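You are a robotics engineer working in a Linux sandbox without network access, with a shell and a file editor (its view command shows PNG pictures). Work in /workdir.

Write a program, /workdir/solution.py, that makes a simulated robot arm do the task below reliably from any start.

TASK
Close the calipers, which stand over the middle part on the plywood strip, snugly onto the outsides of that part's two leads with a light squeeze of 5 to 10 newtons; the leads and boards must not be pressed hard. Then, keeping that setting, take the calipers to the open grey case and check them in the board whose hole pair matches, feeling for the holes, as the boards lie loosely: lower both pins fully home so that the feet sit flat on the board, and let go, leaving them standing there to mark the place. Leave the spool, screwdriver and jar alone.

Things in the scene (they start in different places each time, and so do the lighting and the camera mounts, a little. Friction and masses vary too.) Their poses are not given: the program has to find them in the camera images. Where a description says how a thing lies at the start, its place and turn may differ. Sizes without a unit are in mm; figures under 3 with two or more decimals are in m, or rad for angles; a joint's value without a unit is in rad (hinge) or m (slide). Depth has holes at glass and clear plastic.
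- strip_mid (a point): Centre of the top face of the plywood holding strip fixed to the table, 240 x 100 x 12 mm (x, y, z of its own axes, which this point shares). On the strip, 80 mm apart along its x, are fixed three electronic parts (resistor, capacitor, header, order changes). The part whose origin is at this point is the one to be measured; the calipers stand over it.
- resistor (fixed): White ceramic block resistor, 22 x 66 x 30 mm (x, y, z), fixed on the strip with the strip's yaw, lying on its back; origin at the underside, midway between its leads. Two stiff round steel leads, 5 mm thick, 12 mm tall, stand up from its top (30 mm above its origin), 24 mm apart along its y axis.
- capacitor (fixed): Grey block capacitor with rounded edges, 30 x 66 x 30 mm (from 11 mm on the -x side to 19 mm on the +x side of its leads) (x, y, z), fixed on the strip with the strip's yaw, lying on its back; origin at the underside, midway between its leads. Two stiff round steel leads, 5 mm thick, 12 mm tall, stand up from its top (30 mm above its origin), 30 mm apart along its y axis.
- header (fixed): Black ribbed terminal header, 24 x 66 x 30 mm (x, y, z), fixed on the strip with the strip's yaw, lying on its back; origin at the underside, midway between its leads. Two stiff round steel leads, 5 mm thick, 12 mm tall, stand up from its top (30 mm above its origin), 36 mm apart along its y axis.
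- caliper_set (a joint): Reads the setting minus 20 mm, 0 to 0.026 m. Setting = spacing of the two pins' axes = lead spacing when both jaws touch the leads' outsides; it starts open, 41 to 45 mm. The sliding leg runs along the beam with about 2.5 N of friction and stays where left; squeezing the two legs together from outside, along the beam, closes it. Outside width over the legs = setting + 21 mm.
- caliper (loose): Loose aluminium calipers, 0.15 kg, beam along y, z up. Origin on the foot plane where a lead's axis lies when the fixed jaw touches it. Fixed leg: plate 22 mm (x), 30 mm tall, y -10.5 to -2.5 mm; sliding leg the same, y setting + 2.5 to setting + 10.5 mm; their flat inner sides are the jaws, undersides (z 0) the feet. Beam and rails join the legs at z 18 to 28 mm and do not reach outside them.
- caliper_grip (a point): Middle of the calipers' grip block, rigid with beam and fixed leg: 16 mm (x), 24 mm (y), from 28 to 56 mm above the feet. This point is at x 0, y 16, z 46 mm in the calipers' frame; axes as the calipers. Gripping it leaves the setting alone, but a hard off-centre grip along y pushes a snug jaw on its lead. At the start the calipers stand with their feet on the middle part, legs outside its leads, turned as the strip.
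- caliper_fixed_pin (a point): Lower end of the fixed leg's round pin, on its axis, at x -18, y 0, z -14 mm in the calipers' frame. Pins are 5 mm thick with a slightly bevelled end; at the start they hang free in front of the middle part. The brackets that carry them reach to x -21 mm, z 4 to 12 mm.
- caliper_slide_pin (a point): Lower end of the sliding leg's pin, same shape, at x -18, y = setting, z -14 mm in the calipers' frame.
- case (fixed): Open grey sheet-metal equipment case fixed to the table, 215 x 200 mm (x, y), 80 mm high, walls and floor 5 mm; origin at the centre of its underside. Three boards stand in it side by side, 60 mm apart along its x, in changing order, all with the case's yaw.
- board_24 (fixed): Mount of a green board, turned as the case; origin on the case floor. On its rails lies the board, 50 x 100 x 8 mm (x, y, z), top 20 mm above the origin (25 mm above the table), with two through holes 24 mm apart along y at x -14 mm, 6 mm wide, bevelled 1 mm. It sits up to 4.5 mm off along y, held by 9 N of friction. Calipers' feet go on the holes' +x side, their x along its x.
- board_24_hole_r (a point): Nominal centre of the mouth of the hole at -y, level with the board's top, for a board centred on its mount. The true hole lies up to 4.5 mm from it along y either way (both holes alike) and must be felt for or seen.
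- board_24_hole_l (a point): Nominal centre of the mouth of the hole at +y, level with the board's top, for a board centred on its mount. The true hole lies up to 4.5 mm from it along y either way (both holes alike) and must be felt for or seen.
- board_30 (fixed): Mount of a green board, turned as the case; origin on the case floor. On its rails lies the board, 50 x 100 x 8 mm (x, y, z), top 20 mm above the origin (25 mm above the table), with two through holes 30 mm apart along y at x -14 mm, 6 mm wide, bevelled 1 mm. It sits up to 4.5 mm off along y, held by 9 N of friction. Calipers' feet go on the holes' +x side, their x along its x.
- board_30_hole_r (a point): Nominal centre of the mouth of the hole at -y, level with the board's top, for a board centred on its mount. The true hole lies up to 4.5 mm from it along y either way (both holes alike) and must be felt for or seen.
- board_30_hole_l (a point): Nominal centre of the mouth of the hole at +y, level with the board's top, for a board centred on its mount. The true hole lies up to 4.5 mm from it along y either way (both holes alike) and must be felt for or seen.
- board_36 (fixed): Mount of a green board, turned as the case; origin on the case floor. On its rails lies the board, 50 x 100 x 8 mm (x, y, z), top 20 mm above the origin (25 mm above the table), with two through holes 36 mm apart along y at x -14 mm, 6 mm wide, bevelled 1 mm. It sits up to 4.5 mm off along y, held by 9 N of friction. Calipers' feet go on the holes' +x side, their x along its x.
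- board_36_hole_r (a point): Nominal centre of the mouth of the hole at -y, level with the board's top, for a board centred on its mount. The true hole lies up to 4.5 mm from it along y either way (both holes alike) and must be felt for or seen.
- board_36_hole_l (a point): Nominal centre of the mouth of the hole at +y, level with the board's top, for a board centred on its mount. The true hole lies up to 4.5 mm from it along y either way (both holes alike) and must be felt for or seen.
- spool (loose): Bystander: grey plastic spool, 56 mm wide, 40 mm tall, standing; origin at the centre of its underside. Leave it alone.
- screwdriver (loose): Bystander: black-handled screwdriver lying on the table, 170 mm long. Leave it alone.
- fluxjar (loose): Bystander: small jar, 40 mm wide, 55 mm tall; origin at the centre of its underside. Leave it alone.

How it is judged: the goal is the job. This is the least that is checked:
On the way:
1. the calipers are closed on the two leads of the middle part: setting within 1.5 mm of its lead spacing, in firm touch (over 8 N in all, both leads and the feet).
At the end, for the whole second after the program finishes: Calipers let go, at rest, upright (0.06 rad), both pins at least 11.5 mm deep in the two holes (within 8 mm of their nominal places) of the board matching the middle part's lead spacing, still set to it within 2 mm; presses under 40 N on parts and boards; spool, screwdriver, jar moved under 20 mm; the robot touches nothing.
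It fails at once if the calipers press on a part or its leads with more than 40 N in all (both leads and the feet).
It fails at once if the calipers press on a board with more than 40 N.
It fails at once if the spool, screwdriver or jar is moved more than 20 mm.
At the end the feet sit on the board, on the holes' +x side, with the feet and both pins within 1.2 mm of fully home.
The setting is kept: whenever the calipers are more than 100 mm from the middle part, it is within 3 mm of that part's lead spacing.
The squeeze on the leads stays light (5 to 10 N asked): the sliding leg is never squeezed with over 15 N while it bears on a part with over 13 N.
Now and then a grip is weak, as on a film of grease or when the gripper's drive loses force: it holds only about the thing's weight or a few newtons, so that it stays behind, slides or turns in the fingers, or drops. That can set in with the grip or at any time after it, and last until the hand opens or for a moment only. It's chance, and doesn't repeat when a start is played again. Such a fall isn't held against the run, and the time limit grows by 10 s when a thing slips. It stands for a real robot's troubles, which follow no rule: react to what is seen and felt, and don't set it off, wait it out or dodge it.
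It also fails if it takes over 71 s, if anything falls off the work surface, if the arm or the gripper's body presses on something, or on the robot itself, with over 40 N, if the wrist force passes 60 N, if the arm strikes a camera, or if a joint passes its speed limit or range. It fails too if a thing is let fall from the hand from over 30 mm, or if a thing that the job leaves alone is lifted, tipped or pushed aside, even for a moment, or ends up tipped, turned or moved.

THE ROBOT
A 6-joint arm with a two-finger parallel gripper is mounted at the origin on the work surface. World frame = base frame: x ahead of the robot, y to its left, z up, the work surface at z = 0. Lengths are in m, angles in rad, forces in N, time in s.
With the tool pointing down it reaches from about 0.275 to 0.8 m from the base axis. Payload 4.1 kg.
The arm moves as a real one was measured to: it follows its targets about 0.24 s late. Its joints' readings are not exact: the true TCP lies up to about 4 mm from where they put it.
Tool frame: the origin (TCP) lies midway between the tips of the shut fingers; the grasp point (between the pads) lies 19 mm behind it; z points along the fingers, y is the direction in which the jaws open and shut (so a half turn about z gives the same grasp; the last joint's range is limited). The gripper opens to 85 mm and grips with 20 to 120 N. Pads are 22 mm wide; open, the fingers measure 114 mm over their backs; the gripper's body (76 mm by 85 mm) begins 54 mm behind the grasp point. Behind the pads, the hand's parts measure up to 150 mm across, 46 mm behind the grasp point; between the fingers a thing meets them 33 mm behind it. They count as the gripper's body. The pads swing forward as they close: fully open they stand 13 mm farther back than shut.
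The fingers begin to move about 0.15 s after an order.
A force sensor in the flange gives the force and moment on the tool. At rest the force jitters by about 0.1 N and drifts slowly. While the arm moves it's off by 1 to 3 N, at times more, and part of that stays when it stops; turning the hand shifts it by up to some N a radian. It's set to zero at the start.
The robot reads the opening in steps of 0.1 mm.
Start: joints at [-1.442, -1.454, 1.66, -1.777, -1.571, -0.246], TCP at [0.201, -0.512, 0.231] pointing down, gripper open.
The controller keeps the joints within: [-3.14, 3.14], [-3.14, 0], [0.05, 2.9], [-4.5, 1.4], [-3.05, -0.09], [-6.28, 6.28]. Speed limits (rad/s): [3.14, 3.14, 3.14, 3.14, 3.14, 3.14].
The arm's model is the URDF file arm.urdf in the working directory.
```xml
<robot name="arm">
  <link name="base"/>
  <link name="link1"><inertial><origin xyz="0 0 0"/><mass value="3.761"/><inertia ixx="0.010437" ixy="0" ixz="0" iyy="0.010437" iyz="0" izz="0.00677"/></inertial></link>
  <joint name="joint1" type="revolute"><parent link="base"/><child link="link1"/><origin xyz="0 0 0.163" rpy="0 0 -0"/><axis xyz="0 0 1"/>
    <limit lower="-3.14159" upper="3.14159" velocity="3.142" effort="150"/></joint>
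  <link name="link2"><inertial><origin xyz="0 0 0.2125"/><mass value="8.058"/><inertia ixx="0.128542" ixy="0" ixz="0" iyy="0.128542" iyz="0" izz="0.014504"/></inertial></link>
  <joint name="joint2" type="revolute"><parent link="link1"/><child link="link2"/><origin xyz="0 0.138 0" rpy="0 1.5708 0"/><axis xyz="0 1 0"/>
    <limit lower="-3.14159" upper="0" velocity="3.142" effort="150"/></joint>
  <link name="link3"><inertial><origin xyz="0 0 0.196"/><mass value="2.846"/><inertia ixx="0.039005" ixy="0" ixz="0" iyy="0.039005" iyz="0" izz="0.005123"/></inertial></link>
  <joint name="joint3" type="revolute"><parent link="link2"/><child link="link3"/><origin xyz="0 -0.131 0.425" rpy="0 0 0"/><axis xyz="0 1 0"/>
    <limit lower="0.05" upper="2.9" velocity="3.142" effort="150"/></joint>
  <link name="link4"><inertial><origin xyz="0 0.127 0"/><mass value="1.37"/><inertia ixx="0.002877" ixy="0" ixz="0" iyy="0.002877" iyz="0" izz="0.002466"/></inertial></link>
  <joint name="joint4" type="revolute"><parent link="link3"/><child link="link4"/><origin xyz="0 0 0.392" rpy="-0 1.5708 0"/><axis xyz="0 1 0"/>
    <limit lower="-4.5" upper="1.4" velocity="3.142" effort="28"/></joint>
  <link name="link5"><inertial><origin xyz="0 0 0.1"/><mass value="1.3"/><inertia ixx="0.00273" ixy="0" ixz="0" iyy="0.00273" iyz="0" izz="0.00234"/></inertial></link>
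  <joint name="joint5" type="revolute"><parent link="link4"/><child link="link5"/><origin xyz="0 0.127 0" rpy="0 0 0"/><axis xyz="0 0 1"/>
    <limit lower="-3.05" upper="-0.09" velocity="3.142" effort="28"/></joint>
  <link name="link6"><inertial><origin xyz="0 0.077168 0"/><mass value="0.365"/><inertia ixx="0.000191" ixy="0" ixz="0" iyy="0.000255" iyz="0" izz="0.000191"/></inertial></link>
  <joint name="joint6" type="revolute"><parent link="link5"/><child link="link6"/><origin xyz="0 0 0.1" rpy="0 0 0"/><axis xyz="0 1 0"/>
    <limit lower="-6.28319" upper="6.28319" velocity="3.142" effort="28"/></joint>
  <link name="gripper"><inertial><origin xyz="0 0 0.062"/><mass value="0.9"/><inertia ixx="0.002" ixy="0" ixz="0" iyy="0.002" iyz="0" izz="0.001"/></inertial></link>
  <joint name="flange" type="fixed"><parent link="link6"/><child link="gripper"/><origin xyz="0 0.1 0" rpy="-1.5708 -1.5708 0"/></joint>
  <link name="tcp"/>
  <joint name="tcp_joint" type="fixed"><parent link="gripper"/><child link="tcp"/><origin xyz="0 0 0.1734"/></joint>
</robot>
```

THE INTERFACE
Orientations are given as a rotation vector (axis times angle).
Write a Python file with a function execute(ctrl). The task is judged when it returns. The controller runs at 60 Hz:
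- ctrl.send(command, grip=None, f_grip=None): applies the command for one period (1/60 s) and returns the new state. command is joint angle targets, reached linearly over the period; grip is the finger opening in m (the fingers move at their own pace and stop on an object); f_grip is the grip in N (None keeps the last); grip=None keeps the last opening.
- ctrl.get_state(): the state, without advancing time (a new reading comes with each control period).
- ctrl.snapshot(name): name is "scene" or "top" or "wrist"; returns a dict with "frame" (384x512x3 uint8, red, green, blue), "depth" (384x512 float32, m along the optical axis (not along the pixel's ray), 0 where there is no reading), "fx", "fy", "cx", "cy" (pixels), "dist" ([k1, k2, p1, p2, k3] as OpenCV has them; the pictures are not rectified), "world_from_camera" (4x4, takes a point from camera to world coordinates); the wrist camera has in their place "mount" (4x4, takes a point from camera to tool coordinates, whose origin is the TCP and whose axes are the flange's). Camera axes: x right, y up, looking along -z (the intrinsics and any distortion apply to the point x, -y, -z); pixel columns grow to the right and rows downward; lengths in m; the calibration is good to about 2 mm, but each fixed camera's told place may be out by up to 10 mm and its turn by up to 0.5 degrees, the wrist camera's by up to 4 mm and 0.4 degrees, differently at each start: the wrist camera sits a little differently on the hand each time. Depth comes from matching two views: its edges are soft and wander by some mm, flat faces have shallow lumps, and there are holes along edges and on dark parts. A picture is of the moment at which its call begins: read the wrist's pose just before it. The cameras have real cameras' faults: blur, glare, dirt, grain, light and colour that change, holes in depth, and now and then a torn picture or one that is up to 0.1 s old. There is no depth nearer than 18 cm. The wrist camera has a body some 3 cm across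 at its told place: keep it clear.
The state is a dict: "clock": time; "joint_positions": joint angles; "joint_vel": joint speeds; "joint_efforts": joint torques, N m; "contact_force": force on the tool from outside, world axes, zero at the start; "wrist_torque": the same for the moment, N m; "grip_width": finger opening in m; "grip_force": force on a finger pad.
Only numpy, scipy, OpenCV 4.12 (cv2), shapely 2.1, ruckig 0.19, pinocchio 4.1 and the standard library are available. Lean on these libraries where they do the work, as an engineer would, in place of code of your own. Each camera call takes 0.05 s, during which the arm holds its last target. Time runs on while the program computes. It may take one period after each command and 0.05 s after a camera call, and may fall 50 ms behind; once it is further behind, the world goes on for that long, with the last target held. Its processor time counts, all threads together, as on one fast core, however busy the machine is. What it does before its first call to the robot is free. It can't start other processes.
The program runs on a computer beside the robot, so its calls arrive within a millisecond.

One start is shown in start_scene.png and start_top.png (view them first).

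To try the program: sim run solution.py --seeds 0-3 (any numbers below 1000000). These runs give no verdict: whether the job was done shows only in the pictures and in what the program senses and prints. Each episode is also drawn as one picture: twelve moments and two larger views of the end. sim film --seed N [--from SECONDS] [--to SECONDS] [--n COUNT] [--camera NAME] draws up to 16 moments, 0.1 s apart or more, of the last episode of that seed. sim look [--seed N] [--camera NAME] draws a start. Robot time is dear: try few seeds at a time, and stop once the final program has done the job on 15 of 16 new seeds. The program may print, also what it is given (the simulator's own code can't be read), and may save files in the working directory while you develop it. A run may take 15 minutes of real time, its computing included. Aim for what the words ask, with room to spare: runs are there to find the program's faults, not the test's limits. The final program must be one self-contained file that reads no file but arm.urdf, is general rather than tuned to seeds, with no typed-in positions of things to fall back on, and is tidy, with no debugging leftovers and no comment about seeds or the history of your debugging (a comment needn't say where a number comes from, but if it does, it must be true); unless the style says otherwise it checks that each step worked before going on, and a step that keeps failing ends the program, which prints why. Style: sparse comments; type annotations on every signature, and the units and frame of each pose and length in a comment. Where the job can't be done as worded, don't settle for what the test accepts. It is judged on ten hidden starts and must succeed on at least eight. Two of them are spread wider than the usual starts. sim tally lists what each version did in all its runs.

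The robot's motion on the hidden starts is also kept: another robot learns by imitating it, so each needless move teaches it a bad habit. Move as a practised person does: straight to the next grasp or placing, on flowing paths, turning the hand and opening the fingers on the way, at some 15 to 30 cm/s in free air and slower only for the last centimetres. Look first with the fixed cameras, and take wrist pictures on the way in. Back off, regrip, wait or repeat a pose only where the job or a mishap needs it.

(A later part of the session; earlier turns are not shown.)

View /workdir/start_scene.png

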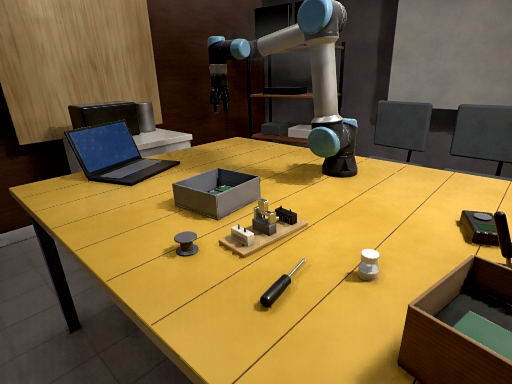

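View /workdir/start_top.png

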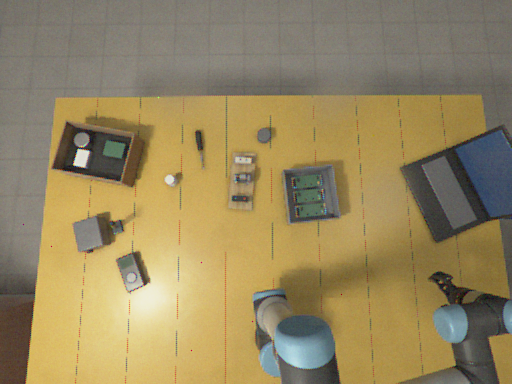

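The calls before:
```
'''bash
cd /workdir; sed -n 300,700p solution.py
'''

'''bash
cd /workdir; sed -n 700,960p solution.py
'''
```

```text
                               [(-11, 1, 0), (-11, 6.5, 0)], [(-11, 7.5, 2), (-11, 7.5, 9)]])
    outline += [0, view.width / 2, pad_setback(view.width)]
    outline = np.vstack([outline, outline * [1, -1, 1]])
    points = np.linspace(outline[:, 0], outline[:, 1], 8, axis=1).reshape(-1, 3)
    directions = np.repeat(outline[:, 1] - outline[:, 0], 8, axis=0) @ view.hand[:3, :3].T
    fits = []
    for start in itertools.product((-0.006, -0.001), (-0.002, 0.002), (-0.0025,)):
        params, score = fit_edges(view, lambda p: (apply(view.hand, points - start - p), directions),
                                  np.full(3, 0.004))
        fits.append((params + start, score))
    return max(fits, key=lambda fit: fit[1])


def fit_calipers(view: View, guess: Array, setting: float,
                 spread: tuple[float, ...]) -> tuple[Array, float, float]:
    """Refine the calipers' pose and setting (m); also gives the score.

    spread: x, y, z (m), yaw, pitch, roll (rad) about the grip point, calipers' frame; setting (m).
    """
    boxes = caliper_boxes(setting)
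    points, directions, owners = box_edges(boxes[:7])
    eye = view.camera[:3, 3]
    visible = ~hidden(points, apply(inv(guess), eye), boxes)
    visible &= ~hidden(apply(inv(view.hand) @ guess, points), apply(inv(view.hand), eye),
                       finger_boxes(view.width))
    if visible.sum() < 40:
        return guess, setting, 0.0
    points, directions = points[visible], directions[visible]
    sliding = np.outer(owners[visible] >= 4, [0, 1, 0])
    pivot = pose(*GRIP_POINT)
    before, after = guess @ pivot, inv(pivot)

    def model(p: Array) -> tuple[Array, Array]:
        frame = before @ pose(*p[:6]) @ after
        return apply(frame, points + p[6] * sliding), directions @ frame[:3, :3].T

    params, score = fit_edges(view, model, np.maximum(spread, 1e-6))
    return before @ pose(*params[:6]) @ after, setting + params[6], score


def fit_strip(view: View, guess: Array) -> tuple[Array, float]:
    """Refine a pose on the middle part's top along y and in yaw, from the outer parts' ends."""
    points = np.array([(c + x, y, 0) for c in (-0.08, 0.08) for y in (-0.033, 0.033)
                       for x in np.linspace(-0.008, 0.008, 10)])

    def model(p: Array) -> tuple[Array, Array]:
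        frame = guess @ pose(y=p[0], yaw=p[1])
        return apply(frame, points), np.tile(frame[:3, 0], (len(points), 1))

    params, score = fit_edges(view, model, np.array([0.005, 0.02]))
    return guess @ pose(y=params[0], yaw=params[1]), score


def find_holes(view: View, around: Array, half: tuple[float, float], pins: Array) -> dict[float, Array]:
    """Hole pairs within +-half (m) of a pose on the boards' top: spacing (m) -> pose of the middle.

    pins: the held pins' tips (m, world), which look much like holes.
    """
    res = 0.0007  # m per pixel of the rectified picture
    x, y = np.meshgrid(*[np.arange(-h, h, res, dtype=np.float32) for h in half])
    plane = apply(np.float32(around), np.c_[x.ravel(), y.ravel(), 0 * x.ravel()])
    source = np.float32(view.pixels(plane)).reshape(*x.shape, 2)
    image = np.float32(cv2.remap(view.shot["frame"], source, None, cv2.INTER_LINEAR))
    red, green, blue = cv2.split(cv2.GaussianBlur(image, (0, 0), 1.0))
    greenness = (green - np.maximum(red, blue)) / (green + 10)
    glare = (green > 200) & (greenness > -0.02)
    board = np.float32(glare | (greenness > max(0.04, 0.35 * np.percentile(greenness, 90))))
    radius = np.hypot(*np.mgrid[-10:11, -10:11]) * res
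    ring, disc = 1.0 * (abs(radius - 0.0059) < 0.0011), np.clip((0.0036 - radius) / 0.001, 0, 1)
    inner, outer, on_board = (cv2.filter2D(a, -1, k / k.sum())
                              for a, k in ((green, disc), (green, ring), (board, ring)))
    dark = 1 - (inner + 3) / (outer + 3)
    peaks = (dark == cv2.dilate(dark, np.ones((9, 9)))) & (dark > 0.15) & (on_board > 0.7)
    spots = []  # x, y (m, in the given pose's frame), darkness
    for v, u in np.argwhere(peaks[4:-4, 4:-4]) + 4:
        if np.linalg.norm(view.pixels(pins) - source[v, u], axis=1).min() > 5:
            patch = np.s_[v - 3:v + 4, u - 3:u + 4]
            weight = np.maximum(dark[patch] - 0.6 * dark[v, u], 0)
            spots.append([np.average(a[patch], weights=weight) for a in (x, y)] + [dark[v, u]])
    candidates = []
    for a, b in itertools.combinations(np.array(spots), 2):
        (dx, dy), (mx, my) = (b - a)[:2], (a + b)[:2] / 2
        spacing = min(SPACINGS, key=lambda s: abs(s - np.hypot(dx, dy)))
        misfit = abs(np.hypot(dx, dy) - spacing)
        if misfit < 0.0015 and abs(dx) < 0.2 * dy and abs(my) < 0.035:
            # The board ends 11 mm from the holes on their -x side.
            behind, between, ahead = (
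                board[(abs(x - mx - side) < 0.003) & (abs(y - my) < 0.006)].sum() * res ** 2 / 72e-6
                for side in (-0.016, 0, 0.016))
            if between > 0.75:
                yaw = np.arctan2(-dx, dy) + np.pi * (behind > 0.8 and ahead < 0.3)
                merit = min(a[2], b[2]) - 100 * misfit - 5 * abs(my) - abs(dx / dy)
                candidates.append((merit, spacing, mx, around @ pose(mx, my, 0, yaw)))
    pairs, rows = {}, []
    for merit, spacing, row, frame in sorted(candidates, key=lambda c: -c[0]):
        if merit > 0.15 and spacing not in pairs and all(abs(row - other) > 0.045 for other in rows):
            pairs[spacing] = frame
            rows.append(row)
    return pairs


def search_calipers(view: View, cloud: Array, blob: Array, setting: float) -> tuple[Array, float]:
    """The pose of calipers lying anyhow, and its edge score; blob: the cloud's points on them (m)."""
    boxes = caliper_boxes(setting)
    surface, everything = box_surface(boxes, 0.004), cKDTree(cloud)
    blob = blob[::max(1, len(blob) // 200)]
    blob_tree = cKDTree(blob)

    def facing(frame: Array) -> Array:
        return surface[~hidden(surface, apply(inv(frame), view.camera[:3, 3]), boxes)]

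    def settle(frame: Array, rounds: int) -> tuple[float, Array]:
        model = facing(frame)
        model_tree = cKDTree(model)
        for _ in range(rounds):
            to_model, i = model_tree.query(apply(inv(frame), blob))
            to_blob, j = blob_tree.query(apply(frame, model[::2]))
            weight = 1 / (1 + (np.r_[to_model, to_blob] / 0.006) ** 2)
            own, seen = np.vstack([model[i], model[::2]]), np.vstack([blob, blob[j]])
            a, b = np.average(own, 0, weight), np.average(seen, 0, weight)
            frame = np.eye(4)
            frame[:3, :3] = Rotation.align_vectors(seen - b, own - a, weight)[0].as_matrix()
            frame[:3, 3] = b - frame[:3, :3] @ a
        to_cloud = everything.query(apply(frame, model[::2]), distance_upper_bound=0.008)[0]
        return sum(np.minimum(d, 0.008).mean() for d in (to_model, to_cloud)), frame

    found = []
    for (pitch, roll), yaw in itertools.product((*RESTS, (-0.7, 0), (np.pi, 0)), np.arange(12) * np.pi / 6):
        frame = pose(*blob.mean(0), yaw, pitch, roll)
        found.append(settle(frame @ pose(*-facing(frame).mean(0)), 4))
    for keep in (24, 8):
        found = [settle(frame, 8) for _, frame in sorted(found, key=lambda f: f[0])[:keep]]
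    fits = []
    for misfit, rough in found:
        frame = rough
        for scale in (1.0, 0.5):
            frame, _, score = fit_calipers(view, frame, setting, scale * np.r_[[0.004] * 3, [0.1] * 3, 0])
        # Depth tells the range better than edges do.
        middle = np.array([0, setting / 2, 0.025])
        ray = apply(frame, middle) - view.camera[:3, 3]
        farther = (apply(rough, middle) - apply(frame, middle)) @ ray / (ray @ ray)
        fits.append((score - 20 * misfit, pose(*farther * ray) @ frame, score))
    return max(fits, key=lambda f: f[0])[1:]


class Scene:
    """What stands on the table, as far as the hand must keep clear of it."""

    def __init__(self, heights: Array, strip: Array, case: Array) -> None:
        self.strip, self.case = strip, case  # poses on the table
        self.level = 0.0  # m, the table's world z as the arm's joints tell it
        self.corner = MAP_CORNER.copy()  # m, world xy of the maps
        lumps = label(heights > 0.006, np.ones((3, 3)))[0]
        self.taken = (lumps > 0) & (np.bincount(lumps.ravel(), heights.ravel() > 0.013)[lumps] >= 8)
        self.clutter = heights * self.taken  # m, heights of everything but the strip and the case
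        for frame, half in ((strip, (0.14, 0.07, 1)), (case, (0.145, 0.14, 1))):
            self.clutter[(abs(apply(inv(frame), self.cells())) < half).all(2)] = 0
        self.clutter = cv2.dilate(self.clutter, np.ones((7, 7)))

    def cells(self) -> Array:
        """The map cells' centres (m, world)."""
        v, u = np.indices(MAP_SHAPE)
        return np.dstack([self.corner + (np.dstack([u, v]) + 0.5) * CELL, 0 * u])

    def anchor(self, strip: Array) -> None:
        """Take the top camera's error out, given the strip's true pose."""
        shift = strip[:2, 3] - self.strip[:2, 3]
        self.strip, self.case, self.corner = strip, pose(*shift) @ self.case, self.corner + shift

    def refine_case(self, cloud: Array) -> None:
        """Fit the case's walls to a wrist camera's points (m, world)."""
        points = apply(inv(self.case), cloud[(cloud[:, 2] > 0.05) & (cloud[:, 2] < 0.088)])
        points = points[box_distance(points, WALLS) < 0.02][::3]
        if len(points) > 100:
            fit = least_squares(lambda p: box_distance(apply(inv(pose(*p[:2], 0, p[2])), points), WALLS),
                                np.zeros(3), loss="cauchy", f_scale=0.003, x_scale=(1, 1, 10), max_nfev=15)
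            self.case = self.case @ pose(*fit.x[:2], 0, fit.x[2])

    def touches(self, points: Array, margin: float) -> Array:
        """Which points (m, world) are within the margin (m) of something; more for walls and clutter."""
        points = points - (0, 0, self.level)
        in_case = apply(inv(self.case), points)
        u, v = np.clip((points[:, :2] - self.corner) // CELL, 0, np.array(MAP_SHAPE[::-1]) - 1).astype(int).T
        return ((points[:, 2] < margin + 1.5 * self.clutter[v, u])
                | (box_distance(in_case, WALLS) < margin + 0.004)
                | (box_distance(in_case, CASE_INSIDE) < margin)
                | (box_distance(apply(inv(self.strip), points), STRIP_SOLID) < margin))

    def stray_blob(self, cloud: Array) -> Array:
        """The largest lump of points (m, world) that belongs to nothing known."""
        points = cloud[cloud[:, 2] < 0.125]
        points = points[~self.touches(points, 0.006)]
        if len(points) == 0:
            return points
        cell = tuple(((points - points.min(0)) // 0.005).astype(int).T)
        grid = np.zeros([c.max() + 1 for c in cell], bool)
        grid[cell] = True
        lumps = label(grid, np.ones((3, 3, 3)))[0][cell]
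        return points[lumps == np.bincount(lumps).argmax()]

    def free_spots(self, near: Array) -> list[Array]:
        """Bare places (m, world xy) in easy reach, those close to near (m, world xy) first."""
        room = cv2.distanceTransform(np.uint8(~self.taken), cv2.DIST_L2, 3) * CELL
        cells = self.cells()[..., :2]
        merit = np.minimum(room, 0.13) - 0.15 * np.linalg.norm(cells - near, axis=2)
        merit[(abs(np.linalg.norm(cells, axis=2) - 0.45) > 0.12) | (room < 0.07)] = -np.inf
        spots = []
        while len(spots) < 10 and np.isfinite(merit.max()):
            spots.append(cells[np.unravel_index(merit.argmax(), MAP_SHAPE)])
            merit[np.linalg.norm(cells - spots[-1], axis=2) < 0.07] = -np.inf
        return spots


@dataclass
class Grasp:
    hand: Array  # pose in the calipers' frame
    width: float  # m between the pads
    contact: float = 1.0  # area under a pad, as a share of the block's face

    def suits_board(self) -> bool:
        return (self.width == BLOCK_WIDTH and self.contact > 0.25 and self.hand[1, 1] > 0.9
                and LEAN_RANGE[0] < coords(self.hand)[4] < LEAN_RANGE[1])


def list_grasps(setting: float) -> list[list[Grasp]]:
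    """Ways to hold the calipers without altering the setting (m): a list per direction, firmest first."""
    # Centre, jaws' yaw, width, and half sizes of the gripped face; m, rad, calipers' frame.
    handles = [(BLOCK_CENTRE, 0, BLOCK_WIDTH, (0.008, 0.012)), (BLOCK_CENTRE, np.pi / 2, 0.016, (0.012, 0.012)),
               *[((-0.016, y, 0.008), 0, 0.013, (0.005, 0.004)) for y in (-0.004, setting + 0.004)],
               *[((0, y, 0.021), np.pi / 2, 0.022, (0.004, 0.009)) for y in (-0.0065, setting + 0.0065)]]
    grasps = []
    for centre, yaw, width, (a, b) in handles:
        face = np.array([(u, 0, v) for u in np.linspace(-a, a, 10) for v in np.linspace(-b, b, 10)])
        for lean in np.radians(range(-120, 121, 5 if width == BLOCK_WIDTH else 15)):
            options = []
            for depth, side in itertools.product((9, 6, 4, 2, 0, -2), (0, -3, 3, -6, 6)):
                tip = pose(pitch=lean) @ pose(side / 1000, 0, -depth / 1000)
                on_pad = apply(inv(tip), face)
                contact = np.mean((abs(on_pad[:, 0]) < 0.011) & (on_pad[:, 2] > 0)) * a * b / (0.008 * 0.012)
                if contact > 0.17:
                    options.append((pose(*centre, yaw) @ tip, contact))
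            options.sort(key=lambda option: -option[1])
            grasps += [[Grasp(hand @ pose(yaw=flip), width, contact) for hand, contact in options]
                       for flip in (0, np.pi) if options]
    return grasps


# ---------------------------------------------------------------- motion

class Arm:
    """Moves the hand by overlapping straight strokes, so that paths flow through their corners."""

    def __init__(self, ctrl: Any) -> None:
        self.model = pin.buildModelFromUrdf("arm.urdf")
        self.data = self.model.createData()
        self.tcp = self.model.getFrameId("tcp")
        self.ctrl = ctrl
        self.state = ctrl.get_state()
        self.joints = np.array(self.state["joint_positions"])
        self.goal = coords(self.hand)  # m, rad, world: where the strokes end
        self.point = self.goal.copy()  # m, rad, world: where they are now
        self.strokes: list[tuple[float, Array, Trajectory]] = []
        self.clock = 0.0
        self.opening, self.grip_force = 0.085, 20.0  # m, N
        self.mount_error = np.zeros(3)  # m, hand frame
        self.holding = 0.0  # m, width of what the fingers hold

    def forward(self, joints: Array) -> Array:
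        pin.framesForwardKinematics(self.model, self.data, np.asarray(joints))
        return self.data.oMf[self.tcp].homogeneous @ TOOL_IN_HAND

    @property
    def hand(self) -> Array:
        return self.forward(self.state["joint_positions"])

    @property
    def width(self) -> float:
        return self.state["grip_width"]

    def solve(self, hand: Array, joints: Array) -> Array | None:
        """Joint angles for a hand pose, starting from nearby ones."""
        for _ in range(20):
            now = self.forward(joints)
            error = np.r_[hand[:3, 3] - now[:3, 3], pin.log3(hand[:3, :3] @ now[:3, :3].T)]
            if abs(error).max() < 1e-6:
                return joints
            jacobian = pin.computeFrameJacobian(self.model, self.data, joints, self.tcp,
                                                pin.LOCAL_WORLD_ALIGNED)
            joints = joints + np.linalg.solve(jacobian, error)
        return None

    def can_reach(self, hand: Array) -> bool:
        """Whether the arm gets there with its wrist well up and its camera clear of the forearm."""
        joints = self.joints
        for point in np.linspace(self.point, coords(hand), 7)[1:]:
            joints = self.solve(pose(*point), joints)
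            if joints is None or (abs(joints - JOINT_RANGE.mean(1)) > np.ptp(JOINT_RANGE, axis=1) / 2 - 0.25).any():
                return False
        if joints[2] < 0.55:  # rad, nearly at full stretch
            return False
        elbow, *wrist = (self.data.oMi[i].translation.copy() for i in (3, 4, 5, 6))
        links = np.vstack([np.linspace(elbow, wrist[0], 12), np.linspace(wrist[0], wrist[1], 5)])
        camera = apply(hand, hand_boxes(0)[-1].mean(0))
        return min(w[2] for w in wrist) > 0.135 and np.linalg.norm(links - camera, axis=1).min() > 0.09

    def step(self, pace: float = 1.0) -> None:
        self.clock += pace * DT
        self.strokes = [s for s in self.strokes if self.clock < s[0] + s[2].duration]
        point = self.goal - sum(change * (1 - profile.at_time(self.clock - start)[0][0])
                                for start, change, profile in self.strokes)
        joints = self.solve(pose(*(point + (point - self.point) * LEAD / DT)), self.joints)
        if joints is None:
            self.strokes = []
            raise Failure("the hand's path leaves the arm's reach")
        self.joints, self.point = joints, point
        self.state = self.ctrl.send(self.joints, self.opening, self.grip_force)
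        if self.holding and self.width < self.holding - 0.004:
            self.holding = 0.0
            raise Mishap("the calipers slipped out of the fingers")

    def run(self, seconds: float) -> None:
        for _ in range(round(seconds / DT)):
            self.step()

    def start(self, hand: Array, speed: float = FREE_SPEED) -> None:
        """Add a stroke from the last goal to a hand pose; speed in m/s."""
        change = coords(hand) - self.goal
        length = max(np.linalg.norm(change[:3]), 0.18 * abs(change[3]),
                     0.3 * np.linalg.norm(change[4:]), 1e-4)  # m
        limits, profile = InputParameter(1), Trajectory(1)
        limits.target_position, limits.max_velocity = [1.0], [speed / length]
        limits.max_acceleration, limits.max_jerk = [0.7 / length], [3.5 / length]
        Ruckig(1).calculate(limits, profile)
        self.strokes.append((self.clock, change, profile))
        self.goal = self.goal + change

    def finish(self, early: float = 0.0) -> None:
        """Run the strokes until this many seconds before their end."""
        end = max((start + profile.duration for start, _, profile in self.strokes), default=self.clock)
        self.run(end - self.clock - early)

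    def go(self, hand: Array, speed: float = FREE_SPEED, early: float = 0.0) -> None:
        self.start(hand, speed)
        self.finish(early)

    def slide(self, velocity: Array) -> None:
        """One period at a small velocity (m/s, world), on top of any strokes."""
        self.goal[:3] += velocity * DT
        self.step()

    def brake(self) -> None:
        if self.strokes:
            for pace in 0.5 + 0.5 * np.cos(np.linspace(0, np.pi, 22)):
                self.step(pace)
        self.strokes, self.goal = [], self.point.copy()

    def force(self) -> Array:
        return np.array(self.state["contact_force"])  # N, world

    def tare(self, periods: int = 8) -> Array:
        readings = []
        for _ in range(periods):
            self.step()
            readings.append(self.force())
        return np.mean(readings, axis=0)

    def creep(self, direction: Array, distance: float) -> bool:
        """Move slowly along a world direction for a distance (m); stops and tells if it touches."""
        zero = self.tare(6)
        for travelled in np.arange(0, distance + 0.002, 0.012 * DT):
            if np.linalg.norm(self.force() - zero) > 4.0:
                return True
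            self.slide(0.012 * direction * (travelled < distance))
        return False

    def look(self, name: str = "wrist") -> View:
        self.state = self.ctrl.get_state()
        hand, shot = self.hand, self.ctrl.snapshot(name)
        camera = (hand @ pose(*self.mount_error) @ TOOL_IN_HAND @ shot["mount"] if name == "wrist"
                  else shot["world_from_camera"])
        return View(shot, camera, hand, self.width)


# ---------------------------------------------------------------- the job

class Job:
    def __init__(self, ctrl: Any) -> None:
        self.grasps = {spacing: list_grasps(spacing) for spacing in SPACINGS}
        self.arm = Arm(ctrl)
        self.scene: Scene
        self.calipers = np.eye(4)  # pose, as last seen standing or lying
        self.held = np.eye(4)  # calipers' pose in the hand frame
        self.setting = 0.043  # m
        self.holes: Array | None = None  # pose midway between the matching holes

    def say(self, text: str) -> None:
        print(f"{self.arm.state['clock']:5.1f} s  {text}")

    def run(self) -> None:
        self.survey()
        self.squeeze(self.approach())
```

```text
        self.squeeze(self.approach())
        for attempt in range(6):
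            try:
                if attempt == 0:
                    self.take_block()
                elif not self.recover():
                    break
                self.carry()
                self.insert()
                self.let_go()
                break
            except Mishap as mishap:
                self.say(str(mishap))
        else:
            raise Failure("the calipers could not be stood in the board")
        self.say("done: the calipers stand in the matching board")

    def survey(self) -> None:
        """Place the strip and the case roughly, and calibrate the wrist camera on the fingertips."""
        arm = self.arm
        for _ in range(3):
            heights, seen = height_map(arm.look("top"))
            strip, strip_misfit = match_template(heights, seen, STRIP)
            case, case_misfit = match_template(heights, seen, CASE)
            if strip_misfit < 0.45 and case_misfit < 0.65:
                break
        else:
            raise Failure("the top camera does not show the strip and the case")
        self.scene = Scene(heights, strip, case)
        for _ in range(3):
            error, score = fit_fingertips(arm.look())
            if score > 0.21:
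                arm.mount_error = error
                return
        raise Failure("the wrist camera does not show the fingertips")

    def sight_part(self) -> Array:
        """Find the calipers from above the strip; gives the pose of the middle part's top."""
        arm, strip = self.arm, self.scene.strip
        for _ in range(4):
            view = arm.look()
            points = apply(inv(strip), view.cloud())
            # The plywood tells the camera's height at the moment of the picture.
            wood = points[(abs(points) < (0.1, 0.03, 0.03)).all(1), 2]
            rise = np.median(wood) - 0.012 if len(wood) else 0.0
            view.camera = raised(view.camera, -rise)
            block = points[(abs(points - (0, 0, 0.098 + rise)) < (0.06, 0.06, 0.008)).all(1)]
            for turn in (0, np.pi) if len(block) > 20 else ():
                guess = strip @ pose(*block.mean(0)[:2], PART_TOP, turn) @ pose(y=-GRIP_POINT[1])
                self.calipers, self.setting, score = fit_calipers(
                    view, guess, 0.043, (0.004, 0.004, 0.004, 0.08, 0, 0, 0.003))
                arm.step()
                centre = at_height(self.calipers @ pose(y=self.setting / 2), PART_TOP)
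                part, strip_score = fit_strip(view, centre)
                brackets = box_distance(apply(inv(self.calipers) @ strip, points - (0, 0, rise)),
                                        np.array([[(-0.021, -0.011, 0.008), (-0.016, 0.056, 0.016)]]))
                if min(score, strip_score) > GOOD_FIT and np.sum(brackets == 0) >= 6:
                    self.calipers = at_height(self.calipers, PART_TOP)
                    return part
            arm.run(0.1)
        raise Failure("the calipers were not found on the middle part")

    def approach(self) -> Array:
        """Bring the open fingers down beside the legs; gives the jaws' axis, world."""
        arm = self.arm
        arm.go(raised(self.scene.strip, 0.19), early=0.5)
        arm.go(raised(self.scene.strip, 0.145), 0.07, early=0.2)
        part = self.sight_part()
        self.scene.anchor(at_height(part, 0))
        part[:3, :3] = self.calipers[:3, :3]
        off_centre = abs((inv(part) @ self.calipers)[1, 3] + self.setting / 2)
        clear = self.setting + LEGS + 2 * off_centre + 0.002  # m, opening just clear of the legs
        arm.opening = min(clear + 0.01, 0.085)
        turning = abs(coords(part)[3] - arm.goal[3]) > 0.3
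        arm.go(raised(part, 0.06), early=0.0 if turning else 0.4)
        arm.go(raised(part, 0.017 - pad_setback(clear)), 0.15, early=0.1)
        close, _, score = fit_calipers(arm.look(), self.calipers, self.setting,
                                       (0.003, 0.002, 0.006, 0.02, 0, 0, 0.001))
        if score > GOOD_FIT:
            arm.start(pose(*arm.goal) @ pose(y=(inv(self.calipers) @ close)[1, 3]))
        arm.opening = clear
        arm.run(0.2)
        return part[:3, 1]

    def squeeze(self, across: Array) -> None:
        """Close the legs on the leads and check the setting; across: the jaws' axis, world."""
        arm = self.arm
        clear = arm.opening
        for _ in range(3):
            spacing = self.close_on_leads(across)
            if spacing is not None:
                break
            self.say("the squeeze did not build up")
            arm.opening = min(clear, arm.width + 0.01)
            arm.run(0.4)
        else:
            raise Failure("the jaws could not be closed on the leads")
        self.say(f"lead spacing {spacing * 1e3:.0f} mm, squeezed with {arm.state['grip_force']:.1f} N")
        self.setting = spacing
        guess = pose(*arm.hand[:2, 3], PART_TOP, arm.goal[3]) @ pose(y=-spacing / 2)
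        for _ in range(3):
            found, setting, score = fit_calipers(arm.look(), guess, spacing,
                                                 (0.003, 0.002, 0.005, 0.02, 0, 0, 0.002))
            if score > GOOD_FIT and abs(setting - spacing) < 0.002:
                break
        else:
            raise Failure("the calipers do not look closed on the leads")
        # Along the beam the pads tell the calipers' place better than the camera does.
        self.calipers = found @ pose(y=spacing / 2 - (inv(guess) @ found @ pose(y=spacing / 2))[1, 3])
        self.scene.level = self.calipers[2, 3] - PART_TOP

    def close_on_leads(self, across: Array) -> float | None:
        """Close, feeling at each spacing a part can have; gives it (m), or None if the fingers stall."""
        arm = self.arm
        zero = arm.tare()
        spacings = [s for s in SPACINGS if s + LEGS < arm.opening]
        side = 0.0  # N along the jaws' axis
        setback, still, snug = pad_setback(arm.opening), 0.0, 0.0  # m, s, s
        while spacings and still < 1.5:
            side += 0.4 * ((arm.force() - zero) @ across - side)
            # Rise as the pads swing forward, and give way sideways to stay centred on the leads.
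            rise, setback = setback - pad_setback(arm.opening), pad_setback(arm.opening)
            give = np.clip(0.0007 * (side - np.clip(side, -0.4, 0.4)), -0.004, 0.004)
            arm.slide(give * across + (0, 0, rise / DT))
            pad, touch = arm.state["grip_force"], spacings[0] + LEGS
            probe = touch - 0.0005  # m, opening that gives 6 to 8 N if the leads are there
            centred = abs(side) < 1.2
            still += DT
            if arm.opening > probe and pad < SLIDING:
                if abs(side) < 2.0 and arm.width - arm.opening < 0.005:
                    speed = 0.022 if arm.opening > touch + 0.0012 else 0.006
                    arm.opening, still = max(arm.opening - speed * DT, probe), 0.0
            elif pad < SLIDING:
                if still > 0.18 and centred and arm.width < touch - 0.0002:
                    spacings.pop(0)
            elif still > 0.22 and abs(pad - SQUEEZE) > 0.5 and (centred or pad > SQUEEZE):
                order = max(arm.opening - (SQUEEZE - pad) / 12000, touch - 0.0011)  # pads: 12 N/mm
                if order != arm.opening:
                    arm.opening, still = order, 0.0
            snug = snug + DT if centred and abs(pad - SQUEEZE) < 0.9 else 0.0
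            if snug > 0.25:
                return spacings[0] if abs(arm.width - touch) < 0.0015 else None
        return None

    def take_block(self) -> None:
        """Shift the fingers from the legs up to the block, and grip it."""
        arm = self.arm
        arm.opening = arm.width + 2 * abs(GRIP_POINT[1] - self.setting / 2) + 0.005
        arm.run(0.1)
        arm.go(self.calipers @ pose(*GRIP_POINT), 0.15, early=0.08)
        self.grip(Grasp(pose(*GRIP_POINT), BLOCK_WIDTH))

    def grip(self, grasp: Grasp) -> None:
        arm, width = self.arm, grasp.width
        arm.opening, arm.grip_force = width - 0.01, HOLD
        for _ in range(round(0.8 / DT)):
            arm.step()
            if arm.state["grip_force"] > 0.8 * HOLD:
                break
        if abs(arm.width - width) > 0.003 or arm.state["grip_force"] < HOLD / 2:
            raise Mishap("the fingers got no firm hold")
        self.held = inv(arm.hand) @ self.calipers
        self.held[1, 3] -= (self.held @ grasp.hand)[1, 3]  # the pads centre what they grip
        arm.holding = width

    def hand_for(self, calipers: Array) -> Array:
        return calipers @ inv(self.held)

    def pins(self, hand: Array) -> Array:
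        """The held pins' tips (m, world) at a hand pose."""
        return apply(hand @ self.held, np.array([(PIN_X, y, -PIN_LENGTH) for y in (0, self.setting)]))

    def home(self) -> Array:
        """The calipers' pose when they stand in the holes, or in the middle board's until those are seen."""
        holes = self.holes
        if holes is None:
            holes = self.scene.case @ pose(-0.014, 0, BOARD_TOP + self.scene.level)
        return holes @ pose(-PIN_X, -self.setting / 2)

    def hover(self, gap: float) -> Array:
        """The hand's pose with the pins' tips this far (m) over the holes."""
        return self.hand_for(raised(self.home(), PIN_LENGTH + gap))

    def track_grip(self, view: View) -> bool:
        """Follow the calipers as they slide and turn between the pads; tells whether they have."""
        arm = self.arm
        spread, block = (0.003, 0.0015, 0.007, 0.04, 0.1, 0.04, 0.001), pose(*BLOCK_CENTRE)
        found, _, score = fit_calipers(view, view.hand @ self.held, self.setting, spread)
        if score < GOOD_FIT:
            arm.brake()
            view = arm.look()
            fits = [fit_calipers(view, view.hand @ self.held @ block @ pose(0, 0, z, 0, pitch) @ inv(block),
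                                 self.setting, spread)
                    for z in (0.006, -0.004, -0.014) for pitch in np.linspace(-0.75, 0.75, 7)]
            found, _, score = fit_calipers(view, max(fits, key=lambda fit: fit[2])[0], self.setting, spread)
            if score < GOOD_FIT or np.linalg.norm((inv(view.hand) @ found @ block)[:3, 3]) > 0.025:
                return False
        change = coords(inv(view.hand @ self.held) @ found)
        shifted = bool((abs(change) > (0.002, 0.0015, 0.005, 0.06, 0.06, 0.04)).any())
        if shifted:
            self.say("the calipers have shifted in the fingers")
        elif self.held[2, 2] > 0.97:
            # Height and tilt show only weakly from above, so keep those and trim the rest.
            found = fit_calipers(view, view.hand @ self.held, self.setting, (0.002, 0.001, 0, 0.02, 0, 0, 0))[0]
        self.held = inv(view.hand) @ found
        return shifted

    def lift(self, early: float) -> None:
        """Raise the hand to travelling height, returning early (s) for the next stroke to join in."""
        self.arm.go(at_height(pose(*self.arm.goal), TRAVEL_HEIGHT), 0.2, early)

    def carry(self) -> None:
        """Lift the calipers and bring the pins over the matching holes."""
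        arm = self.arm
        self.lift(0.48 if self.calipers[2, 3] > PART_TOP - 0.006 else 0.15)
        if self.holes is None:
            arm.go(at_height(self.hover(0), TRAVEL_HEIGHT), early=0.5)
            self.choose_board()
        arm.go(at_height(self.hover(0), TRAVEL_HEIGHT), early=0.4)

    def choose_board(self) -> None:
        """Pick the board by its holes, or as the one left over if the calipers hide them."""
        arm = self.arm
        tops = raised(self.scene.case, BOARD_TOP + self.scene.level)
        boards = {}  # place in the row (-1, 0, 1) -> spacing (m), pose of the hole pair
        for _ in range(6):
            view = arm.look()
            for spacing, holes in find_holes(view, tops, (0.115, 0.06), self.pins(view.hand)).items():
                place = (inv(tops) @ holes @ pose(0.014))[0, 3] / 0.06
                if abs(place - round(place)) < 0.25 and abs(place) < 1.5:
                    boards[round(place)] = spacing, holes
            known = dict(boards.values())
            if self.setting in known:
                self.holes = known[self.setting]
                return
            if len(known) == len(boards) == 2:
                place, (_, holes) = next(iter(boards.items()))
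                self.holes = pose(*tops[:3, 0] * 0.06 * (-sum(boards) - place)) @ holes
                return
            arm.run(0.15)
        raise Failure("no board with matching holes was seen")

    def aim(self) -> bool:
        """On the way down, take the holes and the calipers from one close picture; False if no holes."""
        arm = self.arm
        arm.go(self.hover(0.045), 0.2, early=0.25)
        arm.go(self.hover(0.033), 0.025, early=0.08)
        for _ in range(5):
            view = arm.look()
            shifted = self.track_grip(view)
            if not Grasp(inv(self.held), BLOCK_WIDTH).suits_board():
                raise Mishap("the calipers have turned too far in the fingers")
            holes = find_holes(view, self.holes, (0.035, 0.06), self.pins(view.hand)).get(self.setting)
            if holes is not None:
                change = coords(inv(self.holes) @ holes)
                if abs(change[3]) < 0.3:
                    self.holes = holes
                    if np.linalg.norm(change[:2]) < 0.012 and not shifted:
                        break
            # Holes hidden behind the pins come into view from a little farther back.
            arm.go(self.hover(0.033) @ pose(0.008 * (holes is None)), 0.1, early=-0.1)
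```

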